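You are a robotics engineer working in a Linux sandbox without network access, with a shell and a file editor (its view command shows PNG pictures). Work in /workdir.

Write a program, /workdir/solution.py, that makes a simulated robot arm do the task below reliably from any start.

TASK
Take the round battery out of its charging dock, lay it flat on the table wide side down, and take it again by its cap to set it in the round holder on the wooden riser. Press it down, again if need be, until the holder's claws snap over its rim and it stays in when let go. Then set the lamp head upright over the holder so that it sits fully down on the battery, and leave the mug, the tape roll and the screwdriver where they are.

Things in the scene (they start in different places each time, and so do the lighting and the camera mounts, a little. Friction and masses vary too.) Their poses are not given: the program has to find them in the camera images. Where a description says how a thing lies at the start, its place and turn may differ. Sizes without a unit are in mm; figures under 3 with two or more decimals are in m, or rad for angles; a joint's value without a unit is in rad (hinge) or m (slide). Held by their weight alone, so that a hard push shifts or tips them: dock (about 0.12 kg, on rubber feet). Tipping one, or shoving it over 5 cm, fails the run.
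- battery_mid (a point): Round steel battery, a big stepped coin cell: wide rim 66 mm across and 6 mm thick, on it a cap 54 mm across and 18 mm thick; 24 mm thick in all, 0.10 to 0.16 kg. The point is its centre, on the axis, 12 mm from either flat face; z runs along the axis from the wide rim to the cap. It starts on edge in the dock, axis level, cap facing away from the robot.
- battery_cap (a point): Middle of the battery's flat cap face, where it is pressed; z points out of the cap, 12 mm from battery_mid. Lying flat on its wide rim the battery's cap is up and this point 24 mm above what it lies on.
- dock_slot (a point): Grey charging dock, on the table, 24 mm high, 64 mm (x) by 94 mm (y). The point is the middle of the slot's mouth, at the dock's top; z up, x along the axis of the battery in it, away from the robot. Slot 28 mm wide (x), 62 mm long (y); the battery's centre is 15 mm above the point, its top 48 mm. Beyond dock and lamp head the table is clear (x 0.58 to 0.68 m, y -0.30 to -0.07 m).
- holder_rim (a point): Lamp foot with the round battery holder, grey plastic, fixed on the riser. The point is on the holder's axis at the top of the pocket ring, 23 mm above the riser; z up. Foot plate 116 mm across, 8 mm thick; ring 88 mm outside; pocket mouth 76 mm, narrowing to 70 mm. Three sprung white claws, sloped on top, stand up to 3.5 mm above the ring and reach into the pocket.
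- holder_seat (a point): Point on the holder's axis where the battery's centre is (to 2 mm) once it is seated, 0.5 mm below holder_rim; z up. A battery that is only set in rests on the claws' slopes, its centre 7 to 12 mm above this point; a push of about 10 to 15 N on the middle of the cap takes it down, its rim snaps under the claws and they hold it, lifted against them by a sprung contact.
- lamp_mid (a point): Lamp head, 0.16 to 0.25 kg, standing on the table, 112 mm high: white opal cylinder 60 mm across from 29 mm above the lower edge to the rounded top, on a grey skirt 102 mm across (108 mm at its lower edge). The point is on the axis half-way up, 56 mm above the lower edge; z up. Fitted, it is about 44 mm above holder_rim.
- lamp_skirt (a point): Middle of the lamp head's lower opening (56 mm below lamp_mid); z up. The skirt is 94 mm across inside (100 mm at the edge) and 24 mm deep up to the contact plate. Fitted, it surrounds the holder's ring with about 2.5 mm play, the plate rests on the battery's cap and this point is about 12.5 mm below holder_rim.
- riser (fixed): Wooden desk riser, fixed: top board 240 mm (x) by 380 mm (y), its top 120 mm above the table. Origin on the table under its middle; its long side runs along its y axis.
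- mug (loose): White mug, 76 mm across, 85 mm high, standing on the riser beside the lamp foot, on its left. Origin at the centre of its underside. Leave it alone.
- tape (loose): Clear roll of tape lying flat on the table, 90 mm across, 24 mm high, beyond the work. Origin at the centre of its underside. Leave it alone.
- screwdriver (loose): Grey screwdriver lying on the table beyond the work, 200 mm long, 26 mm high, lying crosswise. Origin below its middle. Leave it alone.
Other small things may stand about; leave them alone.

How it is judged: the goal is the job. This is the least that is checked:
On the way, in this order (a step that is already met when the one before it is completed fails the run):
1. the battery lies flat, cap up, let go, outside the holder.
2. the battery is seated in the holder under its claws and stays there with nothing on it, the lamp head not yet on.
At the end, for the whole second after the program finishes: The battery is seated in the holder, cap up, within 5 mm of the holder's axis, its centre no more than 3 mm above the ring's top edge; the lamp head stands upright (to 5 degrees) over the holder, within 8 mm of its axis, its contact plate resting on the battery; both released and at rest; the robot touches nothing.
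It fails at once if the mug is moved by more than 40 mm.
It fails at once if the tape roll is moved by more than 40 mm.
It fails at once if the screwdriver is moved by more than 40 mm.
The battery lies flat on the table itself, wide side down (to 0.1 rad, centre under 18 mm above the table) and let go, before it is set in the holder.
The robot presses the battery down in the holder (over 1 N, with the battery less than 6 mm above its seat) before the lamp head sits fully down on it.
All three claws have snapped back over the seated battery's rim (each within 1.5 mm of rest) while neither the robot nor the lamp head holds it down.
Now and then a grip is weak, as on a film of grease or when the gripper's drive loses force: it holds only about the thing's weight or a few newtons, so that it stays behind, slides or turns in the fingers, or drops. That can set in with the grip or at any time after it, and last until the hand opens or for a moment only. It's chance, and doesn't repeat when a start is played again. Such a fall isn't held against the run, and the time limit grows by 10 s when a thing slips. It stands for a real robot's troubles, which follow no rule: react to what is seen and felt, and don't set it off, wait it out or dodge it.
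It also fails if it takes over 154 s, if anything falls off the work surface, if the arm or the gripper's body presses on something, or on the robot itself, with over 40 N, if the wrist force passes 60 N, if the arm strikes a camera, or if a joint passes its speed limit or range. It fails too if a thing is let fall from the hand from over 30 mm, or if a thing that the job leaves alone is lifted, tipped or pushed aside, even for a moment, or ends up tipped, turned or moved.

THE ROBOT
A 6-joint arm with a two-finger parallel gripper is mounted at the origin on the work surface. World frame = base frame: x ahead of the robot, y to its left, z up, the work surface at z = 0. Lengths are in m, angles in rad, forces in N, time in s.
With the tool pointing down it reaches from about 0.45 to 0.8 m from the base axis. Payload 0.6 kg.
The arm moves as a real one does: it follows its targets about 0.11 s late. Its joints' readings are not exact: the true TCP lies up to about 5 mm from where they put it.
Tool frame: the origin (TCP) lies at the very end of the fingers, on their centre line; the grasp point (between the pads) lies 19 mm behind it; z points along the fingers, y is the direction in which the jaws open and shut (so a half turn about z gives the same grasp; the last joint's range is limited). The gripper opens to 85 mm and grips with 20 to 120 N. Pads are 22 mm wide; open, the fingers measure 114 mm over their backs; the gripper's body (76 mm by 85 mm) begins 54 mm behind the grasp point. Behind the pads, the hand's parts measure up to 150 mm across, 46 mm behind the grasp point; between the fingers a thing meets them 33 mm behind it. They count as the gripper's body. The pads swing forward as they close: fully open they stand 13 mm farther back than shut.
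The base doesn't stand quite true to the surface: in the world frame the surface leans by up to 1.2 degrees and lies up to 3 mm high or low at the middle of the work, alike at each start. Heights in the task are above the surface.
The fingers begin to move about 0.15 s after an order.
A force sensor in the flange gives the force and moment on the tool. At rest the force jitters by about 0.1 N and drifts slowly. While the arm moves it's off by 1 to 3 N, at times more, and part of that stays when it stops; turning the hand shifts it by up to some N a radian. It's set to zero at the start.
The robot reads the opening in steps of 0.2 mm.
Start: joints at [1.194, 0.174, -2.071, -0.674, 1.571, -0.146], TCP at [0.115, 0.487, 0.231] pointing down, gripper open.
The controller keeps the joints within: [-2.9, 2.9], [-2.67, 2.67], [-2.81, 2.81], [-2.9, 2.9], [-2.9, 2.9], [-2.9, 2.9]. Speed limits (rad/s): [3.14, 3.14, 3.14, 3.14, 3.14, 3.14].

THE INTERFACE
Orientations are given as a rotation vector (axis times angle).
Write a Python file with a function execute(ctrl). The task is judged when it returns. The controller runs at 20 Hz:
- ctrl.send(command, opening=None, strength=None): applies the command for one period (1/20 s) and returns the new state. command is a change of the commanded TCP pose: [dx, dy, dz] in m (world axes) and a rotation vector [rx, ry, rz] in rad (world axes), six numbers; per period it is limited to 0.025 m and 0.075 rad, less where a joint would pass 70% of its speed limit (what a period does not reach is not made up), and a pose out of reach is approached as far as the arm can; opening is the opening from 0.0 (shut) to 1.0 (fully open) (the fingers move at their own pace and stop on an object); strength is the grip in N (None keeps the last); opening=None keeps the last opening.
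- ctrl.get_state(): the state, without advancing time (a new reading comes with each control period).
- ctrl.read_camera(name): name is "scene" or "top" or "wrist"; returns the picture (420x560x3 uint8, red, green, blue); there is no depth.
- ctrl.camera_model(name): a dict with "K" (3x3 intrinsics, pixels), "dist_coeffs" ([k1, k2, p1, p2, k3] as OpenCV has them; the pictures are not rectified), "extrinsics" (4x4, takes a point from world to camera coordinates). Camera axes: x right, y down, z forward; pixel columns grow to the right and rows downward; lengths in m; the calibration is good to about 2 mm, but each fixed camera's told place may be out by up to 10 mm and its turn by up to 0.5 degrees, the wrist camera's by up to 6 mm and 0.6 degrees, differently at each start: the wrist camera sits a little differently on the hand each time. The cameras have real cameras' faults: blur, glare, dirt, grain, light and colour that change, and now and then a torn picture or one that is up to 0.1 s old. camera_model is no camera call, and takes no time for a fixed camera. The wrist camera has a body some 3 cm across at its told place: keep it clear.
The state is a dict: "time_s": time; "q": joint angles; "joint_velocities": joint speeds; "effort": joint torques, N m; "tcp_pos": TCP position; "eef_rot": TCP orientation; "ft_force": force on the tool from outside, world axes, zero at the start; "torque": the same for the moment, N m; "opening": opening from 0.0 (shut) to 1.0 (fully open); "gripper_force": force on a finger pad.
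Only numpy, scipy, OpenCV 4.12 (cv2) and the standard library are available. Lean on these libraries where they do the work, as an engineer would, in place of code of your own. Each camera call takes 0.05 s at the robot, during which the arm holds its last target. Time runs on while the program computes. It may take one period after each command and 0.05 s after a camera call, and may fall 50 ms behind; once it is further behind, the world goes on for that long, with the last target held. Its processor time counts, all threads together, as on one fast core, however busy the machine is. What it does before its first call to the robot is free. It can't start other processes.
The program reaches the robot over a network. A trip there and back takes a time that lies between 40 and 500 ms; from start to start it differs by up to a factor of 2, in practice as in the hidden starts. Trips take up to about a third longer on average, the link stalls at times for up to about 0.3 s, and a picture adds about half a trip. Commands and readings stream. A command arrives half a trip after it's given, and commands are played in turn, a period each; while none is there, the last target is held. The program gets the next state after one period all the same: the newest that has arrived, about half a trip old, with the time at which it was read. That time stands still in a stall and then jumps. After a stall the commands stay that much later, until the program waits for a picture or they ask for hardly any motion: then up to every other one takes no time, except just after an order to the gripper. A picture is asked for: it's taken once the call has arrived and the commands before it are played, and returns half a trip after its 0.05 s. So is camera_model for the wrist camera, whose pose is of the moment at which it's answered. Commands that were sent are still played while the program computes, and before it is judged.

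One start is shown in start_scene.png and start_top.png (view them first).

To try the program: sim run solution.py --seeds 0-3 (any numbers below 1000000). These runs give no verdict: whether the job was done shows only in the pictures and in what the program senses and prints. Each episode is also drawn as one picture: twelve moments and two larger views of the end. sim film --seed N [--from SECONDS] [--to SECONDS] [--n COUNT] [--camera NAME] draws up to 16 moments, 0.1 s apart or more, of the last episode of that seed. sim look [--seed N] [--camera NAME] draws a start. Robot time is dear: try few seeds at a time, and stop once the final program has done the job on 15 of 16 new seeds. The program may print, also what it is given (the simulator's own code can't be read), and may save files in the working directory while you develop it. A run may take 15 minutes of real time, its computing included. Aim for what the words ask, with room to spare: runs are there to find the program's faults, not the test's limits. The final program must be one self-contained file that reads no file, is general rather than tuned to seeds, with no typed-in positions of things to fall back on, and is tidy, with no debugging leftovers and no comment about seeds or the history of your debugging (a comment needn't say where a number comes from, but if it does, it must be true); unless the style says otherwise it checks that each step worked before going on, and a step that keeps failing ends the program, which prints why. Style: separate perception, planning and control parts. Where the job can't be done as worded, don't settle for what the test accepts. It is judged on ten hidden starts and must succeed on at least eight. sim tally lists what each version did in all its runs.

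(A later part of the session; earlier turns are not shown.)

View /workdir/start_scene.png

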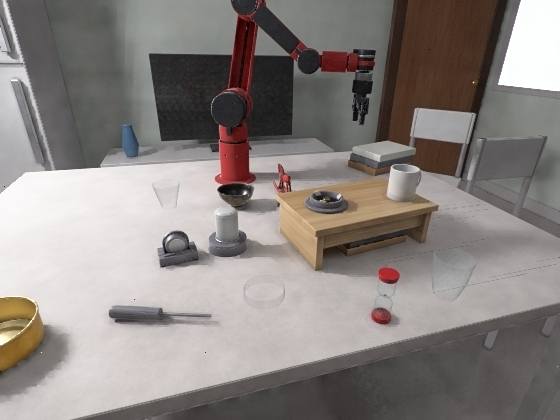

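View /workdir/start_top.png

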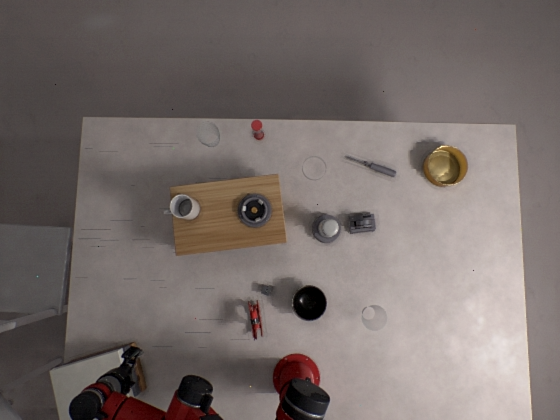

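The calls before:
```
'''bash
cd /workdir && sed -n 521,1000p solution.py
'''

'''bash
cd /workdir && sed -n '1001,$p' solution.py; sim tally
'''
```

```text
            scores = view.score(lambda eye: shape(eye)[::2], guess, shifts)
            hits.append((scores.max(), pose(shifts[scores.argmax()]) @ guess))
    best = islice(filter(plausible, (guess for _, guess in sorted(hits, key=lambda hit: -hit[0]))), 10)
    fits = [refine([view], shape, guess, [5 * MM, 5 * MM, MM, 0.1, 0.1, 0.1], (4, 2, 2)) for guess in best]
    # A bare outline fits any round thing, so the pose that explains the most edges wins.
    return max(fits, key=lambda fit: (fit[1] - 0.45) * len(view.edges(shape, fit[0])[0]), default=(None, 0))


def shows(view, edges, where):
    """Whether a view shows some edges of a thing whose pose is known."""
    found = view.match(lambda eye: edges, where, 2)[3]
    return len(found) > 10 and found.mean() > 0.55


def unwrapped(view, holder, angles, radii):
    """The picture's brightness over angles and radii about the holder's axis, at the height of the claws' tops."""
    angle, radius = np.meshgrid(angles, radii, indexing="ij")
    points = np.stack([radius * np.cos(angle), radius * np.sin(angle), np.full_like(angle, RING_HEIGHT + 3.5 * MM)], -1)
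    pixels = view.project(apply(holder, points)).astype(np.float32)
    return cv2.remap(view.image.mean(2, dtype=np.float32), pixels, None, cv2.INTER_LINEAR)


def find_claws(view, holder):
    """The angles of the three white claws in the empty holder."""
    angles = np.radians(np.arange(360))
    brightness = unwrapped(view, holder, angles, np.arange(34, 40) * MM).mean(1)
    first = uniform_filter1d(np.log(brightness + 1).reshape(3, 120).sum(0), 24, mode="wrap").argmax()
    return angles[first::120]


def claw_reach(view, holder, claws):
    """How far from the holder's axis each claw's back stands."""
    holder, _ = refine([view], foot_shape, holder, [2 * MM] * 3 + [0] * 3, (2, 2))
    radii = np.arange(38, 47, 0.125) * MM
    profiles = [unwrapped(view, holder, claw + np.linspace(-0.12, 0.12, 15), radii).mean(0) for claw in claws]
    return radii[gaussian_filter1d(profiles, 3, order=1).argmin(1)]


# ================================================================ planning

# Link lengths, fitted to the robot's own joint and TCP readings.
SHOULDER_HEIGHT, SIDE_OFFSET = 0.2916, 0.0724
UPPER_ARM, FOREARM, WRIST_LINK, HAND_LINK = 0.3564, 0.2867, 0.2091, 0.2325
JOINT_LOW = np.array([-2.7, -2.5, -2.62, -2.7, 0.3, -2.75])
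JOINT_HIGH = np.array([2.7, 2.5, -0.3, 2.7, 2.75, 2.75])
JOINT_SPEED = 1.7
CLEAR_AREA = (0.58, 0.68), (-0.30, -0.07)    # free table, as the task states it
MARGIN = 25 * MM                             # clearance that is enough
APPROACH = 45 * MM                           # last straight stretch to a grasp
OPEN_BY = 25 * MM                            # how much wider than a thing the jaws come in
CAP_GRIP_DEPTH = 13 * MM                     # how much of the cap the pads cover from above
LAMP_GRIP_DEPTH = 40 * MM
NOWHERE = pose(-Z)                           # for an obstacle that is in the hand


def hand_pose(position, yaw, pitch=0.0):
    """Fingers down, the camera's side towards yaw; pitch swings the wrist to that side."""
    return pose(position) @ turn(Z, yaw) @ turn(Y, pitch) @ turn(X, np.pi)


def backed(hand, distance):
    return hand @ pose(-distance * Z)


def solve_arm(hands):
    """Joint angles for hand poses (N, 4, 4), with the places of joints 5 and 4 and joint 4's axis."""
    tool_x, tool_y, tool_z, tcp = hands[:, :3].transpose(2, 0, 1)
    fifth = tcp - HAND_LINK * tool_z
    q1 = np.arctan2(fifth[:, 1], fifth[:, 0]) - np.arcsin(np.minimum(SIDE_OFFSET / norm(fifth[:, :2], axis=1), 1))
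    ahead = np.stack([np.cos(q1), np.sin(q1), 0 * q1], 1)
    axis = np.cross(Z, ahead)
    link = np.cross(tool_z, axis)
    link /= norm(link, axis=1, keepdims=True) + 1e-9
    fourth = fifth - WRIST_LINK * link
    out, up = (fourth * ahead).sum(1), fourth[:, 2] - SHOULDER_HEIGHT
    bend = np.arccos(np.clip((out ** 2 + up ** 2 - UPPER_ARM ** 2 - FOREARM ** 2) / (2 * UPPER_ARM * FOREARM), -1, 1))
    q2 = np.arctan2(out, up) - np.arctan2(FOREARM * np.sin(bend), UPPER_ARM + FOREARM * np.cos(bend))
    q4 = wrap(np.arctan2((link * ahead).sum(1), link[:, 2]) - q2 - bend)
    q5 = np.arccos(np.clip(-(tool_z * axis).sum(1), -1, 1))
    q6 = np.arctan2(-(link * tool_y).sum(1), (link * tool_x).sum(1))
    return np.stack([q1, q2, -bend, q4, q5, q6], 1), fifth, fourth, axis


def can_reach(hands):
    joints = solve_arm(np.array(hands))[0]
    return ((joints > JOINT_LOW) & (joints < JOINT_HIGH)).all(1)


def hand_balls(width):
    """Balls (x, y, z, radius) that cover the hand, its camera and the wrist, in the tool frame."""
    half, tip = width / 2 / MM, -pad_setback(width) / MM
    balls = [(0, 0, z, 48) for z in (-115, -150, -190, -232)] + [(77, -20, -142, 28), (50, -10, -150, 24)]
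    for side in (-1, 1):
        balls += [(0, side * (half + 4), tip - 11, 12), (0, side * (half + 6), tip - 30, 15),
                  (0, side * (half + 13), tip - 52, 21), (0, side * 35, -88, 27), (side * 20, 0, -88, 20)]
    return np.array(balls) * MM


def ring_of_balls(ring, height, radius):
    centres = circle(ring, height, spacing=ring * 0.75)[:, :3]
    return np.column_stack([centres, np.full(len(centres), radius)])


def cap_grip(slant):
    """Across the cap, with the pads' lowest corners clear of the rim."""
    tips = np.sin(slant) * np.array([-8 * MM, 0, 11 * MM]) - 2.5 * MM * Z
    return hand_pose(tips, 0, slant) @ pose(pad_setback(2 * CAP_RADIUS) * Z), 2 * CAP_RADIUS


def side_grip(slant, height, radius):
    """Across a cylinder, with the pads' tips a little past its axis."""
    return hand_pose(height * Z, 0, slant) @ pose((7 * MM + pad_setback(2 * radius)) * Z), 2 * radius


@dataclass(frozen=True)
class Round:
    """How a round thing is found, held and put down."""
    name: str
    shape: Callable
    rests: tuple            # groups of ways in which it may lie, the likeliest first
    coarseness: int         # by how much pictures are reduced to hunt for it
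    height: float           # of its top above its origin
    base: float             # depth of its base below its origin
    radius: float           # of its base
    balls: np.ndarray       # that cover it
    grips: list             # hand poses in its frame, with their widths
    most_slant: float       # of the hand when it stands on the table
    most_lean: float        # from which it surely tips on to its base

    def load(self, held):
        return np.column_stack([apply(held, self.balls[:, :3]), self.balls[:, 3]])

    def resting_height(self, lean):
        """Height of its origin when it leans with the edge of its base on the table."""
        return self.base * np.cos(lean) + self.radius * np.sin(lean)

    def summit(self, where):
        """A point over its middle, about as high as it reaches."""
        return apply(where, self.height / 2 * Z) + self.height / 2 * Z


BATTERY = Round("battery", battery_shape, (BATTERY_FLAT, BATTERY_ROLLING), coarseness=1, height=0,
                base=BATTERY_HALF, radius=RIM_RADIUS, balls=ring_of_balls(21 * MM, 0, 14 * MM),
                grips=[cap_grip(slant) for slant in (0, 0.4, 0.8, 1.15)]
                + [side_grip(slant, -9 * MM, RIM_RADIUS) for slant in (1.6, 1.85, 2.05, 2.2)],
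                most_slant=1.25, most_lean=1.11)
LAMP = Round("lamp head", lamp_shape, (LAMP_STANDING, LAMP_LYING), coarseness=3, height=LAMP_HEIGHT,
             base=0, radius=54 * MM, balls=np.vstack([ring_of_balls(40 * MM, 14 * MM, 16 * MM), (0, 0, 0.085, 0.032)]),
             grips=[side_grip(slant, 84 * MM, OPAL_RADIUS) for slant in (1.15, 1.35, 1.55)],
             most_slant=1.6, most_lean=0.31)


def solid_distance(excess):
    """Signed distance to a solid, from how far points lie beyond its faces."""
    return norm(np.maximum(excess, 0), axis=-1) + np.minimum(excess.max(-1), 0)


def box_distance(points, where, half_x, half_y, bottom, top):
    local = apply(inverse(where), points) - (bottom + top) / 2 * Z
    return solid_distance(np.abs(local) - (half_x, half_y, (top - bottom) / 2))


def post_distance(points, where, radius, top):
    local = apply(inverse(where), points)
    return solid_distance(np.stack([norm(local[..., :2], axis=-1) - radius, np.abs(local[..., 2] - top / 2) - top / 2], -1))


@dataclass
class World:
    """What the arm has to keep clear of."""
    riser: np.ndarray
    holder: np.ndarray
    lamp: np.ndarray
    dock: np.ndarray

    @property
    def table(self):
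        return self.dock[2, 3]

    @property
    def seat(self):
        """The battery's pose when seated."""
        return raised(self.holder, RING_HEIGHT - 0.5 * MM)

    def supports(self, point):
        """Heights of the surfaces on which a thing near a point may have come to rest."""
        from_riser = (np.abs(apply(inverse(self.riser), point)[:2]) - (0.12, 0.19)).max()
        from_holder, from_dock = apart(pose(point), self.holder), apart(pose(point), self.dock)
        surfaces = ((self.table, from_riser > -0.01), (self.holder[2, 3], from_riser < 0.03),
                    (self.holder[2, 3] + RING_HEIGHT, from_holder < 0.06),
                    (self.seat[2, 3] - BATTERY_HALF, from_holder < 0.04), (self.table + DOCK_HEIGHT, from_dock < 0.06))
        return [height for height, near in surfaces if near]

    @property
    def mug_area(self):
        """The middle of the riser's part left of the holder, where the mug stands."""
        return pose(place(self.holder) - place(self.riser)) @ self.riser @ pose(0.22 * Y)

    def in_work(self, where):
        """Whether a pose lies clear of the areas in which the things to be left alone stand."""
        point = place(where)
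        return norm(point[:2]) > 0.35 and point[0] < 0.73 and apply(inverse(self.mug_area), point)[1] < -0.12

    def distance(self, points, ignore=()):
        floor = pose(self.table * Z)
        solids = {
            "table": lambda: points[..., 2] - self.table,
            "riser": lambda: box_distance(points, self.riser, 0.125, 0.195, -0.2, 0),
            "holder": lambda: post_distance(points, self.holder, 44 * MM, 27 * MM),
            "mug": lambda: box_distance(points, self.mug_area, 0.16, 0.11, -0.2, 90 * MM),
            "dock": lambda: box_distance(points, self.dock, 32 * MM, 47 * MM, -0.1, DOCK_HEIGHT),
            "lamp": lambda: np.minimum(post_distance(points, self.lamp, 54 * MM, 30 * MM),
                                       post_distance(points, self.lamp, OPAL_RADIUS, LAMP_HEIGHT)),
            # Small things may stand near the base and beyond the work.
            "near things": lambda: post_distance(points, floor, 0.31, 0.11),
            "far things": lambda: box_distance(points, pose(X) @ floor, 0.29, 1, -0.1, 30 * MM)}
        return np.min([distance() for name, distance in solids.items() if name not in ignore], axis=0)

    def clearance(self, hands, width=STROKE, load=None, ignore=()):
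        """For each hand pose, the least gap of hand, wrist and load to anything; -1 where out of reach."""
        hands = np.array(hands)
        _, fifth, fourth, axis = solve_arm(hands)
        balls = hand_balls(width) if load is None else np.vstack([hand_balls(width), load])
        centres = balls[:, :3] @ hands[:, :3, :3].transpose(0, 2, 1) + hands[:, None, :3, 3]
        wrist = [fifth + share * (fourth - fifth) for share in (-0.05, 0.25, 0.5, 0.75)]
        wrist += [fourth + offset * axis for offset in (0.04, -0.02, -0.085)]
        radii = np.array([50, 50, 50, 50, 60, 60, 60]) * MM
        gaps = np.minimum((self.distance(centres, ignore) - balls[:, 3]).min(1),
                          (self.distance(np.stack(wrist, 1)) - radii).min(1))
        return np.where(can_reach(hands), gaps, -1)

    def room(self, hands, near, ignore=()):
        """Clearance for poses that are meant to come near the things named, whose gaps count threefold."""
        return np.minimum(self.clearance(hands, ignore=near + ignore), 3 * self.clearance(hands, ignore=ignore))


def between(start, end, shares):
    """Poses at shares of the straight way from start to end."""
    hands = np.tile(np.eye(4), (len(shares), 1, 1))
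    rotations = Rotation.from_rotvec(np.outer(shares, rotvec_of(end @ inverse(start))))
    hands[:, :3, :3] = rotations.as_matrix() @ start[:3, :3]
    hands[:, :3, 3] = place(start) + np.outer(shares, place(end) - place(start))
    return hands


def travel_time(start, end, speed):
    """How long the straight way takes at a TCP speed, with the hand's turning and the joints kept slow enough."""
    joints = solve_arm(between(start, end, np.linspace(0, 1, 11)))[0]
    return max(norm(place(end) - place(start)) / speed, norm(rotvec_of(end @ inverse(start))) / min(5 * speed, 1.2),
               10 * np.abs(wrap(np.diff(joints, axis=0))).max() / JOINT_SPEED)


def plan_route(world, start, goal, width=STROKE, load=None):
    """Waypoints to a goal by the lowest way that keeps the margin, less only where its ends are closer to things."""
    ends = np.array([start, goal])
    end_gaps = np.maximum(world.clearance(ends, width, load), -20 * MM)
    routes = []
    for height in np.arange(ends[:, 2, 3].min(), 0.42, 0.02):
        over_start, over_goal = (raised(hand, max(height - hand[2, 3], 0)) for hand in ends)
        straight = between(over_start, over_goal, [0.5])[0]
        for middle in (straight, hand_pose(place(straight), heading(place(straight)))):
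            route = [start, over_start, middle, over_goal, goal]
            hands = np.vstack([between(a, b, np.linspace(0, 1, 14)) for a, b in zip(route, route[1:])])
            if np.abs(np.diff(solve_arm(hands)[0], axis=0)).max() > 1:
                continue
            from_ends = norm(hands[:, None, :2, 3] - ends[:, :2, 3], axis=2)
            needed = np.minimum((end_gaps + 0.2 * from_ends).min(1), MARGIN) - 3 * MM
            shortfall = (needed - world.clearance(hands, width, load)).max()
            if shortfall <= 0:
                return route[1:]
            routes.append((shortfall + 0.01 * height, route[1:]))
    shortfall, route = min(routes, key=lambda entry: entry[0], default=(np.inf, None))
    if shortfall > MARGIN - 5 * MM:
        raise Failure("there is no clear way for the hand")
    return route


def best_of(candidates, gaps, costs, what):
    """The candidate with enough clearance (or else the most) and the least cost, a cost of 1 being worth 5 mm."""
    index = np.argmax(np.minimum(gaps, MARGIN) - 5 * MM * np.array(costs))
    if gaps[index] < -3 * MM:
        raise Failure(f"the hand has no room to {what}")
    return candidates[index]


def plan_axial_grasp(world, thing, height, width, ignore=()):
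    """Fingers along a round thing's axis with their tips at a height on it, turned outwards as far as room allows."""
    axis = thing[:3, 2]
    frame = pose(place(thing), np.cross(Z, axis) / np.sinc(tilt(thing) / np.pi))
    offsets = np.arange(-2.6, 2.61, 0.13)
    hands = [frame @ hand_pose((height - pad_setback(width)) * Z, heading(place(thing)) + offset) for offset in offsets]
    gaps = world.clearance(hands, min(width + OPEN_BY, STROKE), ignore=("table", "holder", "far things", *ignore))
    return best_of(hands, gaps, np.abs(offsets), "take hold from above")


def plan_set_down(held, goal):
    """The hand's pose, turned outwards, that stands a round thing held along its axis at a goal."""
    axis = (turn(X, np.pi) @ held)[:3, 2]
    righted = pose(rotvec=np.cross(axis, Z)) @ turn(X, np.pi)
    return levelled(goal) @ turn(Z, heading(place(goal))) @ righted @ pose(-place(held))


def plan_look(world, point, distance, yaw):
    """A fingers-down pose from which the wrist camera sees a point mid-picture, above the fingers."""
    for extra in np.arange(0, 0.2, 0.02):
        hand = hand_pose(point + (distance + extra) * Z, yaw) @ pose((-20 * MM, 10 * MM, 0))
        if world.clearance([hand])[0] > 15 * MM:
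            return hand
    raise Failure("the wrist camera has no place to look from")


def dock_grasp(dock, pitch):
    """Jaws across the docked battery's cap, their tips clear of its rim and of the dock."""
    tips = (-3 * MM + 11 * MM * np.cos(pitch), 0, DOCK_HEIGHT + 4 * MM + 11 * MM * np.sin(pitch))
    return dock @ hand_pose(tips, 0, pitch) @ pose(pad_setback(2 * CAP_RADIUS) * Z)


def plan_put_down(world, kind, held, start):
    """Where on the clear table, and from which side, to put a held thing on its base.

    Where the hand needs the room the thing leans, and tips flat from its edge when let go.
    Returns the hand's pose, the clearance and the cost.
    """
    (x0, x1), (y0, y1) = CLEAR_AREA
    spots = np.array(list(product(np.linspace(x0 + 0.02, x1 - 0.03, 3), np.linspace(y0 + 0.02, y1 - 0.02, 5),
                                  [world.table])))
    # The open hand must fit round the thing when it comes back from above.
    spot_gaps = np.minimum(world.distance(spots + 0.06 * Z, ("table", "far things")) - 55 * MM,
                           world.distance(spots + 0.01 * Z, ("table", "far things")) - kind.radius - 7 * MM)
    to_wrist = -held[2, :3]
    leans = max(np.arccos(np.clip(to_wrist[2], -1, 1)) - kind.most_slant, 0) + np.array([0, 0.15, 0.3, 0.45])
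    leans = leans[leans <= kind.most_lean]
    if len(leans) == 0:
        raise Failure(f"the {kind.name} has turned over in the hand")
    hands, costs = [], []
    for lean, yaw in product(leans, np.arange(-np.pi, np.pi, np.pi / 8)):
        leaning = pose(kind.resting_height(lean) * Z, yaw * Z) @ turn(Y, -lean) @ turn(Z, -heading(to_wrist))
        hand = leaning @ inverse(held)
        at_spots = np.tile(hand, (len(spots), 1, 1))
        at_spots[:, :3, 3] += spots
        hands.append(at_spots)
        costs.append(0.5 * norm(rotvec_of(hand @ inverse(start))) + 3 * norm(spots - place(start), axis=1) + 8 * lean)
    hands, costs = np.vstack(hands), np.concatenate(costs)
    gaps = np.min([world.room(hands, near=("table",)), world.clearance(hands @ pose(-APPROACH * Z)),
                   np.resize(spot_gaps, len(hands))], axis=0)
    index = best_of(np.arange(len(hands)), gaps, costs, f"put the {kind.name} down")
    return hands[index], gaps[index], costs[index]


def choose_grasp(world, kind, thing, options, ignore=()):
    """The index of the option (grasp, cost) that best lets a thing be taken and then put down on its base."""
    usable, gaps, costs = [], [], []
    for index, (grasp, cost) in enumerate(options):
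        gap = world.room([grasp, backed(grasp, APPROACH), raised(grasp, 30 * MM)], ("table",), ignore).min()
        if gap > 0:
            try:
                _, put_gap, put_cost = plan_put_down(world, kind, inverse(grasp) @ thing, grasp)
            except Failure:
                continue
            usable.append(index)
            gaps.append(min(gap, put_gap))
            costs.append(cost + put_cost)
    if not usable:
        raise Failure(f"the hand has no room to take the {kind.name} and put it down")
    return best_of(usable, np.array(gaps), costs, f"take the {kind.name} and put it down")


def plan_dock_pitch(world):
    """How to share the battery's quarter turn between the hand's slant at the dock and at the table."""
    pitches = np.radians([10, 17, 24, 31, 38, 45])
    options = [(dock_grasp(world.dock, pitch), 2 * abs(pitch - np.radians(42))) for pitch in pitches]
    return pitches[choose_grasp(world, BATTERY, world.dock @ BATTERY_IN_DOCK, options, ignore=("dock",))]


def plan_righting_grasp(world, kind, thing):
    """A grasp, and its width, from which a dropped thing can be put on its base however it lies."""
    options, widths = [], []
    for (grip, width), flip in product(kind.grips, (0, np.pi)):
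        grasps = np.array([thing @ turn(Z, angle) @ grip @ turn(Z, flip) for angle in np.arange(36) * np.pi / 18])
        gaps = np.minimum(world.room(grasps, near=("table", "riser", "dock", "holder")),
                          world.clearance(grasps @ pose(-APPROACH * Z)))
        costs = 10 * np.abs(grasps[:, 2, 1]) + 0.3 * np.abs(solve_arm(grasps)[0][:, 5])
        index = np.argmax(np.minimum(gaps, MARGIN) - 5 * MM * costs)
        options.append((grasps[index], costs[index]))
        widths.append(width)
    index = choose_grasp(world, kind, thing, options)
    return options[index][0], widths[index]


# ================================================================= control

PERIOD = 0.05
FAST, CARRY, SLOW = 0.35, 0.25, 0.06         # TCP speeds
GRIP_FORCE = 60
TOUCH_FORCE, PRESS_FORCE = 2.5, 17


class Slipped(Exception):
    """The thing in the hand has been lost."""


class Arm:
    """Streams hand motions, works the gripper, feels for contact and takes pictures."""

    def __init__(self, ctrl):
        self.ctrl = ctrl
        self.state = ctrl.get_state()
        self.target = self.hand
        self.holding, self.last_held_at = False, place(self.hand)
        self.least_grip = 0.0       # lowest pad force since the jaws came to rest

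    @property
    def hand(self):
        return pose(self.state["tcp_pos"], self.state["eef_rot"])

    @property
    def width(self):
        return self.state["opening"] * STROKE

    @property
    def grips_firmly(self):
        return self.least_grip > 0.7 * GRIP_FORCE

    def step(self, target=None, **gripper):
        target = self.target if target is None else target
        change = np.concatenate([place(target) - place(self.target), rotvec_of(target @ inverse(self.target))])
        self.state, self.target = self.ctrl.send(change, **gripper), target
        self.least_grip = min(self.least_grip, self.state["gripper_force"])
        if self.holding and self.width > 45 * MM:
            self.last_held_at = place(self.hand)
        if self.holding and self.width < 22 * MM:
            self.holding = False
            raise Slipped

    def wait(self, seconds):
        for _ in range(round(seconds / PERIOD)):
            self.step()

    def follow(self, waypoints, speed=FAST):
        """Moves through the waypoints in straight lines with rounded corners."""
        corners = [self.target, *waypoints]
        legs = np.array([np.concatenate([place(b) - place(a), rotvec_of(b @ inverse(a))])
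                         for a, b in zip(corners, corners[1:])])
        lengths = np.array([travel_time(a, b, speed) for a, b in zip(corners, corners[1:])]) + 1e-6
        window = np.hanning(12 if speed > SLOW else 7)[1:-1]
        times = PERIOD * np.arange(1 - len(window), lengths.sum() / PERIOD + len(window))
        shares = np.clip((times - (np.cumsum(lengths) - lengths)[:, None]) / lengths[:, None], 0, 1)
        shares = np.array([np.convolve(share, window / window.sum(), "valid") for share in shares])
        for progress in shares.T[1:]:
            rotation = pose(rotvec=rotvec_of(corners[0]))
            for share, leg in zip(progress, legs):
                rotation = pose(rotvec=share * leg[3:]) @ rotation
            self.step(pose(place(corners[0]) + progress @ legs[:, :3]) @ rotation)

    def resting_force(self):
        """The force on the hand once the readings show it at rest at its target."""
        for _ in range(30):
            if (norm(place(self.hand) - place(self.target)) < 0.7 * MM
                    and np.abs(self.state["joint_velocities"]).max() < 0.01):
                break
            self.step()
        forces = []
        for _ in range(3):
            self.step()
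            forces.append(self.state["ft_force"])
        return np.mean(forces, 0)

    def picture(self, camera):
        image = self.ctrl.read_camera(camera)
        self.state = self.ctrl.get_state()
        return image

    def still_picture(self):
        """A wrist picture with the hand at rest. The readings are then up to date, so the target is reset to them."""
        self.wait(0.4)
        image = self.picture("wrist")
        self.target = self.hand
        return image

    def order_width(self, width):
```

```text
        self.holding = False
        self.step(opening=min(width / STROKE, 1.0), strength=GRIP_FORCE)

    def set_width(self, width):
        self.order_width(width)
        for _ in range(60):
            if abs(self.width - min(width, STROKE)) < 2 * MM:
                return
            self.step()
        raise Failure("the gripper does not reach its opening")

    def grip(self):
        """Closes the jaws until they have come to rest."""
        start, readings = self.width, []
        self.order_width(0)
        while len(readings) < 60:
            self.step()
            readings.append((self.state["time_s"], self.width))
            recent = [width for time, width in readings if time > readings[-1][0] - 0.3]
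            if self.width < start - 2 * MM and len(recent) > 3 and np.ptp(recent) < 0.3 * MM:
                break
        self.least_grip = self.state["gripper_force"]

    def push_down(self, floor, force):
        """Lowers the hand until it meets a force or the floor height. Returns the last height and upward force read.

        The arm is stiff and its readings are late, so the target runs only a little ahead
        of the height last read, and once in contact creeps on from there.
        """
        lead, creep = 2.5 * MM, 1.6 * MM * PERIOD
        zero = self.resting_force()
        while True:
            height, felt = self.state["tcp_pos"][2], self.state["ft_force"] - zero
            lag = height - self.target[2, 3]
            if felt[2] > force or norm(felt) > force + 8 or height < floor or lag > 8 * MM:
                break
            self.step(raised(self.target, -np.clip(lead + 0.07 * MM * felt[2] - lag, creep, 0.3 * MM)))
        self.step(raised(self.target, lag))
        return height, felt[2]


# ===================================================================== job

TRIES = 5
TOPPLED = 0.6               # tilt from which a thing cannot be taken along its axis
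SPRING_BACK = 2.5 * MM      # from the pocket's floor up to the claws
CLAW_BACK = 40.3 * MM       # radius of a claw's back at rest


class Job:
    """The steps of the task. After each, the wrist camera finds how things now lie, and that decides the next."""

    def __init__(self, ctrl):
        self.arm = Arm(ctrl)
        self.models = {name: ctrl.camera_model(name) for name in ("top", "scene", "wrist")}
        self.mount = inverse(self.arm.hand) @ inverse(self.models["wrist"]["extrinsics"])
        self.world = self.claws = self.claws_at_rest = self.view = None
        self.tries = Counter()
        self.mirages = []       # poses at which the jaws closed on nothing

    def run(self):
        self.find_things()
        cap_height = self.seat_battery()
        self.fit_lamp(pose((*place(self.world.holder)[:2], cap_height - SKIRT_DEPTH)))
        self.report("done")

    def report(self, text):
        print(f"{self.arm.state['time_s']:6.1f} s  {text}")

    def attempt(self, what, step, *arguments):
        """Runs a step and returns its result, or None if the thing fell."""
        self.tries[what] += 1
        if self.tries[what] > TRIES:
            raise Failure(f"could not {what} in {TRIES} tries")
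        self.report(what)
        try:
            return step(*arguments)
        except Slipped:
            self.report("it slipped out of the hand")
            self.rise(50 * MM, CARRY)
            return None

    # -------------------------------------------------------------- looking

    def wrist_view(self, tool_frame=False):
        image, model = self.arm.still_picture(), self.models["wrist"]
        blind = finger_mask(self.mount, np.array(model["K"]), image.shape[:2], self.arm.width)
        self.view = View(image, model, self.mount if tool_frame else self.arm.hand @ self.mount, blind)
        return self.view

    def look_at(self, point, distance, yaw=None):
        self.arm.order_width(STROKE)
        self.go(plan_look(self.world, point, distance, heading(point) if yaw is None else yaw))
        return self.wrist_view()

    def confirm(self, name, candidates, shape, height, distance, turns=(0,)):
        """The pose of the first candidate that the wrist camera bears out."""
        for guess, yaw in product(candidates, (0, 0.8)):
            view = self.look_at(place(guess) + height * Z, distance, heading(place(guess)) + yaw)
            found, quality = locate(view, shape, guess, 46 * MM, turns)
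            self.report(f"{name} at {np.round(place(found), 4)}, fit {quality:.2f}")
            if quality > GOOD_FIT:
                return found
        raise Failure(f"the {name} is not to be seen")

    def calibrate_camera(self):
        for _ in range(TRIES):
            self.arm.follow([raised(self.arm.target, 30 * MM)])
            mount, quality = calibrate_mount(View(self.arm.still_picture(), self.models["wrist"], self.mount))
            if quality > SURE_FIT:
                self.mount = mount
                return
        raise Failure("the wrist camera does not see the fingers")

    def find_things(self):
        views = [View(self.arm.picture(name), self.models[name], inverse(self.models[name]["extrinsics"]))
                 for name in ("top", "scene")]
        riser, holders, lamps, docks = survey(views)
        self.world = world = World(riser, holders[0], lamps[0], docks[0])
        self.calibrate_camera()
        world.holder = self.confirm("holder", holders, holder_shape, RING_HEIGHT, 0.07)
        world.riser = world.holder @ inverse(holders[0]) @ riser
        self.claws = find_claws(self.view, world.holder)
        self.claws_at_rest = np.maximum(claw_reach(self.view, world.holder, self.claws), CLAW_BACK)
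        world.lamp = self.confirm("lamp head", lamps, lamp_shape, LAMP_HEIGHT, 0.06)
        world.dock = self.confirm("dock", docks, dock_shape, DOCK_HEIGHT, 0.12, np.arange(-0.48, 0.5, 0.12))

    def could_be_battery(self, where):
        world = self.world
        if apart(where, world.holder) < 25 * MM:
            return not shows(self.view, CONTACT_EDGES, world.holder)
        if apart(where, world.dock) < 45 * MM and abs(where[2, 2]) < 0.6:
            return False        # it cannot stay on edge on top of the dock, but the slot looks like that
        return world.in_work(where) and all(apart(where, other) > 40 * MM for other in (world.lamp, *self.mirages))

    def could_be_lamp(self, where):
        world = self.world
        if apart(where, world.holder) < 25 * MM:
            return not shows(self.view, MOUTH_EDGES, world.holder)
        return world.in_work(where)

    def judge(self, kind, guess, plausible):
        """Fits a round thing near a guess in the latest view; None if it is not there."""
        on_holder = kind is LAMP and apart(guess, self.world.holder) < 40 * MM
        found, quality = locate_round(self.view, lamp_top_shape if on_holder else kind.shape, guess, 14 * MM)
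        self.report(f"{kind.name} at {np.round(place(found), 3)}, tilt {tilt(found):.2f}, fit {quality:.2f}")
        return found if quality > GOOD_FIT and plausible(found) else None

    def search_for(self, kind, plausible):
        """Finds a dropped thing: where it left the hand first, then all over the work."""
        world = self.world
        spots = [self.arm.last_held_at.copy(), np.append(np.mean(CLEAR_AREA, axis=1), 0), place(world.dock),
                 (place(world.dock) + place(world.holder)) / 2, place(world.holder)]
        for spot in spots:
            spot[2] = world.supports(spot)[0]
            wide = self.look_at(spot, 0.2 + kind.height)
            for rests in kind.rests:
                self.view = wide
                guess, quality = hunt(wide.reduced(kind.coarseness), kind.shape, rests, world.supports,
                                      plausible, spot, 9)
                if quality < GOOD_FIT - 0.05 or not plausible(guess):
                    continue
                close = self.look_at(kind.summit(guess), 0.07, heading(place(guess)) - 0.6)
                guess, quality = hunt(close.reduced(kind.coarseness), kind.shape, sum(kind.rests, []),
                                      world.supports, plausible, place(guess), 1)
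                found = self.judge(kind, guess, plausible) if quality > GOOD_FIT + 0.05 else None
                if found is not None:
                    return found
        raise Failure(f"the {kind.name} is lost")

    def find_battery(self, expected):
        found = None
        if expected is not None:
            self.look_at(place(expected), 0.07)
            found = self.judge(BATTERY, expected, self.could_be_battery)
        if found is None:
            found = self.search_for(BATTERY, self.could_be_battery)
        if np.sin(tilt(found)) < 0.1:
            found = rest_on(self.view, battery_shape, found, np.add(self.world.supports(place(found)), BATTERY_HALF))
        return found

    def battery_is_docked(self):
        world = self.world
        view = self.look_at(place(world.dock) + DOCK_HEIGHT * Z, 0.12)
        dock, quality = locate(view, dock_shape, world.dock, 14 * MM, (-0.12, 0, 0.12))
        if min(quality, refine([view], docked_battery_shape, dock, [2 * MM] * 3 + [0.03] * 3, (2,))[1]) < GOOD_FIT:
            return False
        world.dock = dock
        return True

    def find_lamp(self, expected):
        found = None
        if expected is not None:
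            self.world.lamp = expected
            # From the side on which it will be gripped, so that the camera's errors cancel on the holder.
            yaw = heading(self.lamp_grasp(expected)[:, 0]) if tilt(expected) < TOPPLED else None
            self.look_at(LAMP.summit(expected), 0.05, yaw)
            found = self.judge(LAMP, expected, self.could_be_lamp)
        self.world.lamp = self.search_for(LAMP, self.could_be_lamp) if found is None else found
        return self.world.lamp

    def in_hand(self, kind, expected, swing, slide):
        """Where the held thing is in the tool frame, and whether it has moved there."""
        found, quality = locate_in_hand(self.wrist_view(tool_frame=True), kind.shape, expected, swing, slide)
        shift, angle = norm(place(found) - place(expected)), norm(np.cross(found[:3, 2], expected[:3, 2]))
        self.arm.step()
        self.report(f"in hand: {shift / MM:.1f} mm and {angle:.2f} rad off, fit {quality:.2f}, "
                    f"grip {self.arm.state['gripper_force']:.0f} N")
        has_moved = quality > GOOD_FIT and (shift > 5 * MM or angle > 0.08)
        return (found if has_moved else expected), has_moved

    # ------------------------------------------------------------- handling

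    def go(self, goal, load=None):
        width = STROKE if load is None else self.arm.width
        self.arm.follow(plan_route(self.world, self.arm.target, goal, width, load), FAST if load is None else CARRY)

    def rise(self, height, speed):
        """Moves straight up, as far as the arm reaches."""
        steps = [raised(self.arm.target, share * height) for share in np.linspace(0, 1, 6)]
        self.arm.follow([steps[np.flatnonzero(can_reach(steps)).max(initial=0)]], speed)

    def take(self, kind, thing, grasp, width):
        """Grips a thing and tries the grip on a short lift. Returns its pose in the hand, or None having let go."""
        arm, held = self.arm, inverse(grasp) @ thing
        arm.order_width(width + OPEN_BY)
        arm.follow([backed(grasp, 30 * MM)], CARRY)
        arm.follow([grasp], SLOW)
        for _ in range(3):
            arm.grip()
            fits = -6 * MM < arm.width - width < 2 * MM      # the fingers flex by a few mm
            if not fits or arm.grips_firmly:
                break
            self.report("the grip is weak, gripping again")
            arm.set_width(width + 10 * MM)
        if fits and arm.grips_firmly:
            arm.holding = True
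            arm.follow([raised(grasp, 8 * MM)], SLOW)
            seen, _ = self.in_hand(kind, held, 0.4, 12 * MM)
            if arm.grips_firmly and norm(place(seen) - place(held)) < 5 * MM:
                if kind is LAMP:
                    self.world.lamp = NOWHERE
                return seen
            arm.push_down(grasp[2, 3] + MM, TOUCH_FORCE)
        elif arm.width < 20 * MM:
            self.mirages.append(thing)
        self.report(f"no good grip at {arm.width / MM:.1f} mm")
        self.let_go(width)
        return None

    def let_go(self, width):
        self.arm.set_width(width + OPEN_BY)
        self.arm.follow([backed(self.arm.target, 15 * MM), raised(backed(self.arm.target, APPROACH), 15 * MM)], CARRY)

    def set_down(self, hand, above, below, force=TOUCH_FORCE):
        """Lowers the held thing by feel, from above to at most below the hand's expected height."""
        self.arm.follow([raised(hand, above)], SLOW)
        height, felt = self.arm.push_down(hand[2, 3] - below, force)
        self.report(f"set down {(height - hand[2, 3]) / MM:+.1f} mm from the expected height, {felt:.1f} N")

    def put_down(self, kind, held, width):
        """Turns the held thing base down and puts it on the clear table. Returns where it should then be."""
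        self.rise(26 * MM, SLOW)
        for _ in range(3):
            hand, _, _ = plan_put_down(self.world, kind, held, self.arm.target)
            self.go(raised(hand, 28 * MM), kind.load(held))
            held, has_moved = self.in_hand(kind, held, 1.6, 12 * MM)
            if not has_moved:
                break
        thing = hand @ held
        self.set_down(raised(hand, self.world.table + kind.resting_height(tilt(thing)) - thing[2, 3]), 6 * MM, 10 * MM)
        self.let_go(width)
        return pose((*place(thing)[:2], self.world.table + kind.base))

    # ---------------------------------------------------------------- steps

    def undock(self):
        world, overhead = self.world, self.view
        pitch = plan_dock_pitch(world)
        self.go(backed(dock_grasp(world.dock, pitch), APPROACH))
        world.dock, _ = refine([overhead, self.wrist_view()], dock_shape, world.dock, [5 * MM] * 3 + [0, 0, 0.05])
        held = self.take(BATTERY, world.dock @ BATTERY_IN_DOCK, dock_grasp(world.dock, pitch), 2 * CAP_RADIUS)
        return None if held is None else self.put_down(BATTERY, held, 2 * CAP_RADIUS)

    def set_right(self, kind, thing):
        world = replace(self.world, lamp=NOWHERE) if kind is LAMP else self.world
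        grasp, width = plan_righting_grasp(world, kind, thing)
        self.go(raised(backed(grasp, APPROACH + kind.height / 5), 15 * MM))
        held = self.take(kind, thing, grasp, width)
        return thing if held is None else self.put_down(kind, held, width)

    def set_in_holder(self, battery):
        battery = battery if tilt(battery) > 0.06 else levelled(battery)
        try:
            grasp = plan_axial_grasp(self.world, battery, BATTERY_HALF - CAP_GRIP_DEPTH, 2 * CAP_RADIUS)
        except Failure:
            return self.set_right(BATTERY, battery)
        self.go(backed(grasp, APPROACH))
        held = self.take(BATTERY, battery, grasp, 2 * CAP_RADIUS)
        if held is None:
            return battery
        on_claws = raised(self.world.seat, 11 * MM)
        self.rise(20 * MM, CARRY)
        self.go(raised(plan_set_down(held, on_claws), 35 * MM), BATTERY.load(held))
        held, _ = self.in_hand(BATTERY, held, 1.2, 12 * MM)
        if tilt(self.arm.hand @ held) > 0.3:
            return self.put_down(BATTERY, held, 2 * CAP_RADIUS)
        hand = plan_set_down(held, on_claws)
        self.arm.follow([raised(hand, 25 * MM)], SLOW)
        self.set_down(hand, 7 * MM, 4 * MM)
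        self.let_go(2 * CAP_RADIUS)
        return on_claws

    def press(self, battery):
        """Pushes on the middle of the cap with the shut fingers. Returns the cap's height once seated, or None."""
        arm, seat = self.arm, self.world.seat
        seated_cap = seat[2, 3] + BATTERY_HALF
        cap = hand_pose(place(battery) + BATTERY_HALF * battery[:3, 2], heading(place(seat)))
        cap[2, 3] = max(cap[2, 3], seated_cap + 11 * MM)
        arm.order_width(0)
        arm.follow([raised(cap, 25 * MM)], CARRY)
        arm.set_width(0)
        arm.follow([raised(cap, 3 * MM + 12 * MM * tilt(battery))], SLOW)
        free = arm.resting_force()
        bottom, felt = arm.push_down(seated_cap - 10 * MM, PRESS_FORCE)
        self.report(f"pressed with {felt:.1f} N to {(bottom - seated_cap) / MM:+.1f} mm")
        # A battery that the claws do not hold follows the fingers up.
        self.rise(6 * MM, SLOW)
        resistance = (arm.resting_force() - free)[2]
        self.rise(20 * MM, CARRY)
        if bottom > seated_cap + 2 * MM or resistance > 1.5:
            self.report("it has not stayed down")
            return None
        view = self.look_at(place(seat), 0.07)
        claws_out = claw_reach(view, self.world.holder, self.claws) - self.claws_at_rest
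        self.report(f"it stays down ({resistance:.1f} N on the fingers), claws {np.round(claws_out / MM, 1)} mm out")
        return bottom + SPRING_BACK if felt > 0.8 * PRESS_FORCE and claws_out.max() < 1.3 * MM else None

    def seat_battery(self):
        """Works until the battery is seated, and returns the height of its cap."""
        world, has_lain_flat = self.world, False
        while True:
            expected = self.attempt("take the battery from the dock and lay it down", self.undock)
            if expected is not None or not self.battery_is_docked():
                break
        while True:
            battery = self.find_battery(expected)
            has_lain_flat |= tilt(battery) < 0.1 and battery[2, 3] - world.table < 20 * MM
            in_pocket = apart(battery, world.seat) < 6.5 * MM and tilt(battery) < 0.3
            if tilt(battery) > TOPPLED or not has_lain_flat:
                expected = self.attempt("lay the battery flat on the table", self.set_right, BATTERY, battery)
            elif not in_pocket:
                expected = self.attempt("set the battery in the holder", self.set_in_holder, battery)
            else:
                cap_height = self.attempt("press the battery down", self.press, battery)
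                if cap_height is not None:
                    return cap_height
                expected = raised(world.seat, 5 * MM)

    def lamp_grasp(self, lamp):
        return plan_axial_grasp(self.world, lamp, LAMP_HEIGHT - LAMP_GRIP_DEPTH, 2 * OPAL_RADIUS, ignore=("lamp",))

    def set_lamp_on(self, lamp, fitted):
        lamp = lamp if tilt(lamp) > 0.06 else levelled(lamp)
        grasp = self.lamp_grasp(lamp)
        self.go(backed(grasp, LAMP_GRIP_DEPTH + 25 * MM))
        held = self.take(LAMP, lamp, grasp, 2 * OPAL_RADIUS)
        if held is None:
            return lamp
        self.rise(20 * MM, CARRY)
        self.go(raised(plan_set_down(held, fitted), 55 * MM), LAMP.load(held))
        held, _ = self.in_hand(LAMP, held, 0.4, 30 * MM)
        hand = plan_set_down(held, fitted)
        self.arm.follow([raised(hand, 35 * MM)], SLOW)
        self.set_down(hand, 17 * MM, 6 * MM, 2 * TOUCH_FORCE)
        self.let_go(2 * OPAL_RADIUS)
        return fitted

    def fit_lamp(self, fitted):
        expected = self.world.lamp
        while True:
            lamp = self.find_lamp(expected)
            if apart(lamp, fitted) < 6 * MM and lamp[2, 3] - fitted[2, 3] < 5 * MM and tilt(lamp) < 0.07:
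                return
            if tilt(lamp) > TOPPLED:
                expected = self.attempt("stand the lamp head up", self.set_right, LAMP, lamp)
            else:
                expected = self.attempt("set the lamp head on", self.set_lamp_on, lamp, fitted)


def execute(ctrl):
    try:
        Job(ctrl).run()
    except Failure as failure:
        print(f"Stopped: {failure}.")
versions 1-4: 24 runs
version 5, dev/rec.py: 1 runs, on seeds 1; peak wrist force 10 N, highest fall 0 mm, largest shift of a thing to be left alone 2 mm
version 6, dev/rec.py: 4 runs, on seeds 0,9,14,16; peak wrist force 24 N, highest fall 4 mm, largest shift of a thing to be left alone 2 mm
version 7, dev/injB.py: 1 runs, on seeds 8; peak wrist force 6 N, highest fall 43 mm, largest shift of a thing to be left alone 2 mm
version 8, dev/injA.py: 1 runs, on seeds 6; peak wrist force 25 N, highest fall 35 mm, largest shift of a thing to be left alone 0 mm
version 9, dev/injC.py: 1 runs, on seeds 11; peak wrist force 23 N, highest fall 22 mm, largest shift of a thing to be left alone 20 mm
version 10, dev/injA.py: 1 runs, on seeds 10; peak wrist force 6 N, highest fall 18 mm, largest shift of a thing to be left alone 1 mm
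version 11, dev/injC.py: 1 runs, on seeds 15; peak wrist force 8 N, highest fall 138 mm, largest shift of a thing to be left alone 2 mm
version 12, dev/injB.py: 1 runs, on seeds 7; peak wrist force 21 N, highest fall 67 mm, largest shift of a thing to be left alone 2 mm
version 13, dev/injC.py: 1 runs, on seeds 15; peak wrist force 23 N, highest fall 112 mm, largest shift of a thing to be left alone 2 mm
version 14, dev/injA.py: 1 runs, on seeds 10; peak wrist force 32 N, highest fall 18 mm, largest shift of a thing to be left alone 1 mm
version 15, dev/injB.py: 1 runs, on seeds 17; peak wrist force 23 N, highest fall 42 mm, largest shift of a thing to be left alone 4 mm
version 16, dev/injC.py: 1 runs, on seeds 15; peak wrist force 24 N, highest fall 27 mm, largest shift of a thing to be left alone 1 mm
The program as it stands hasn't run.
```

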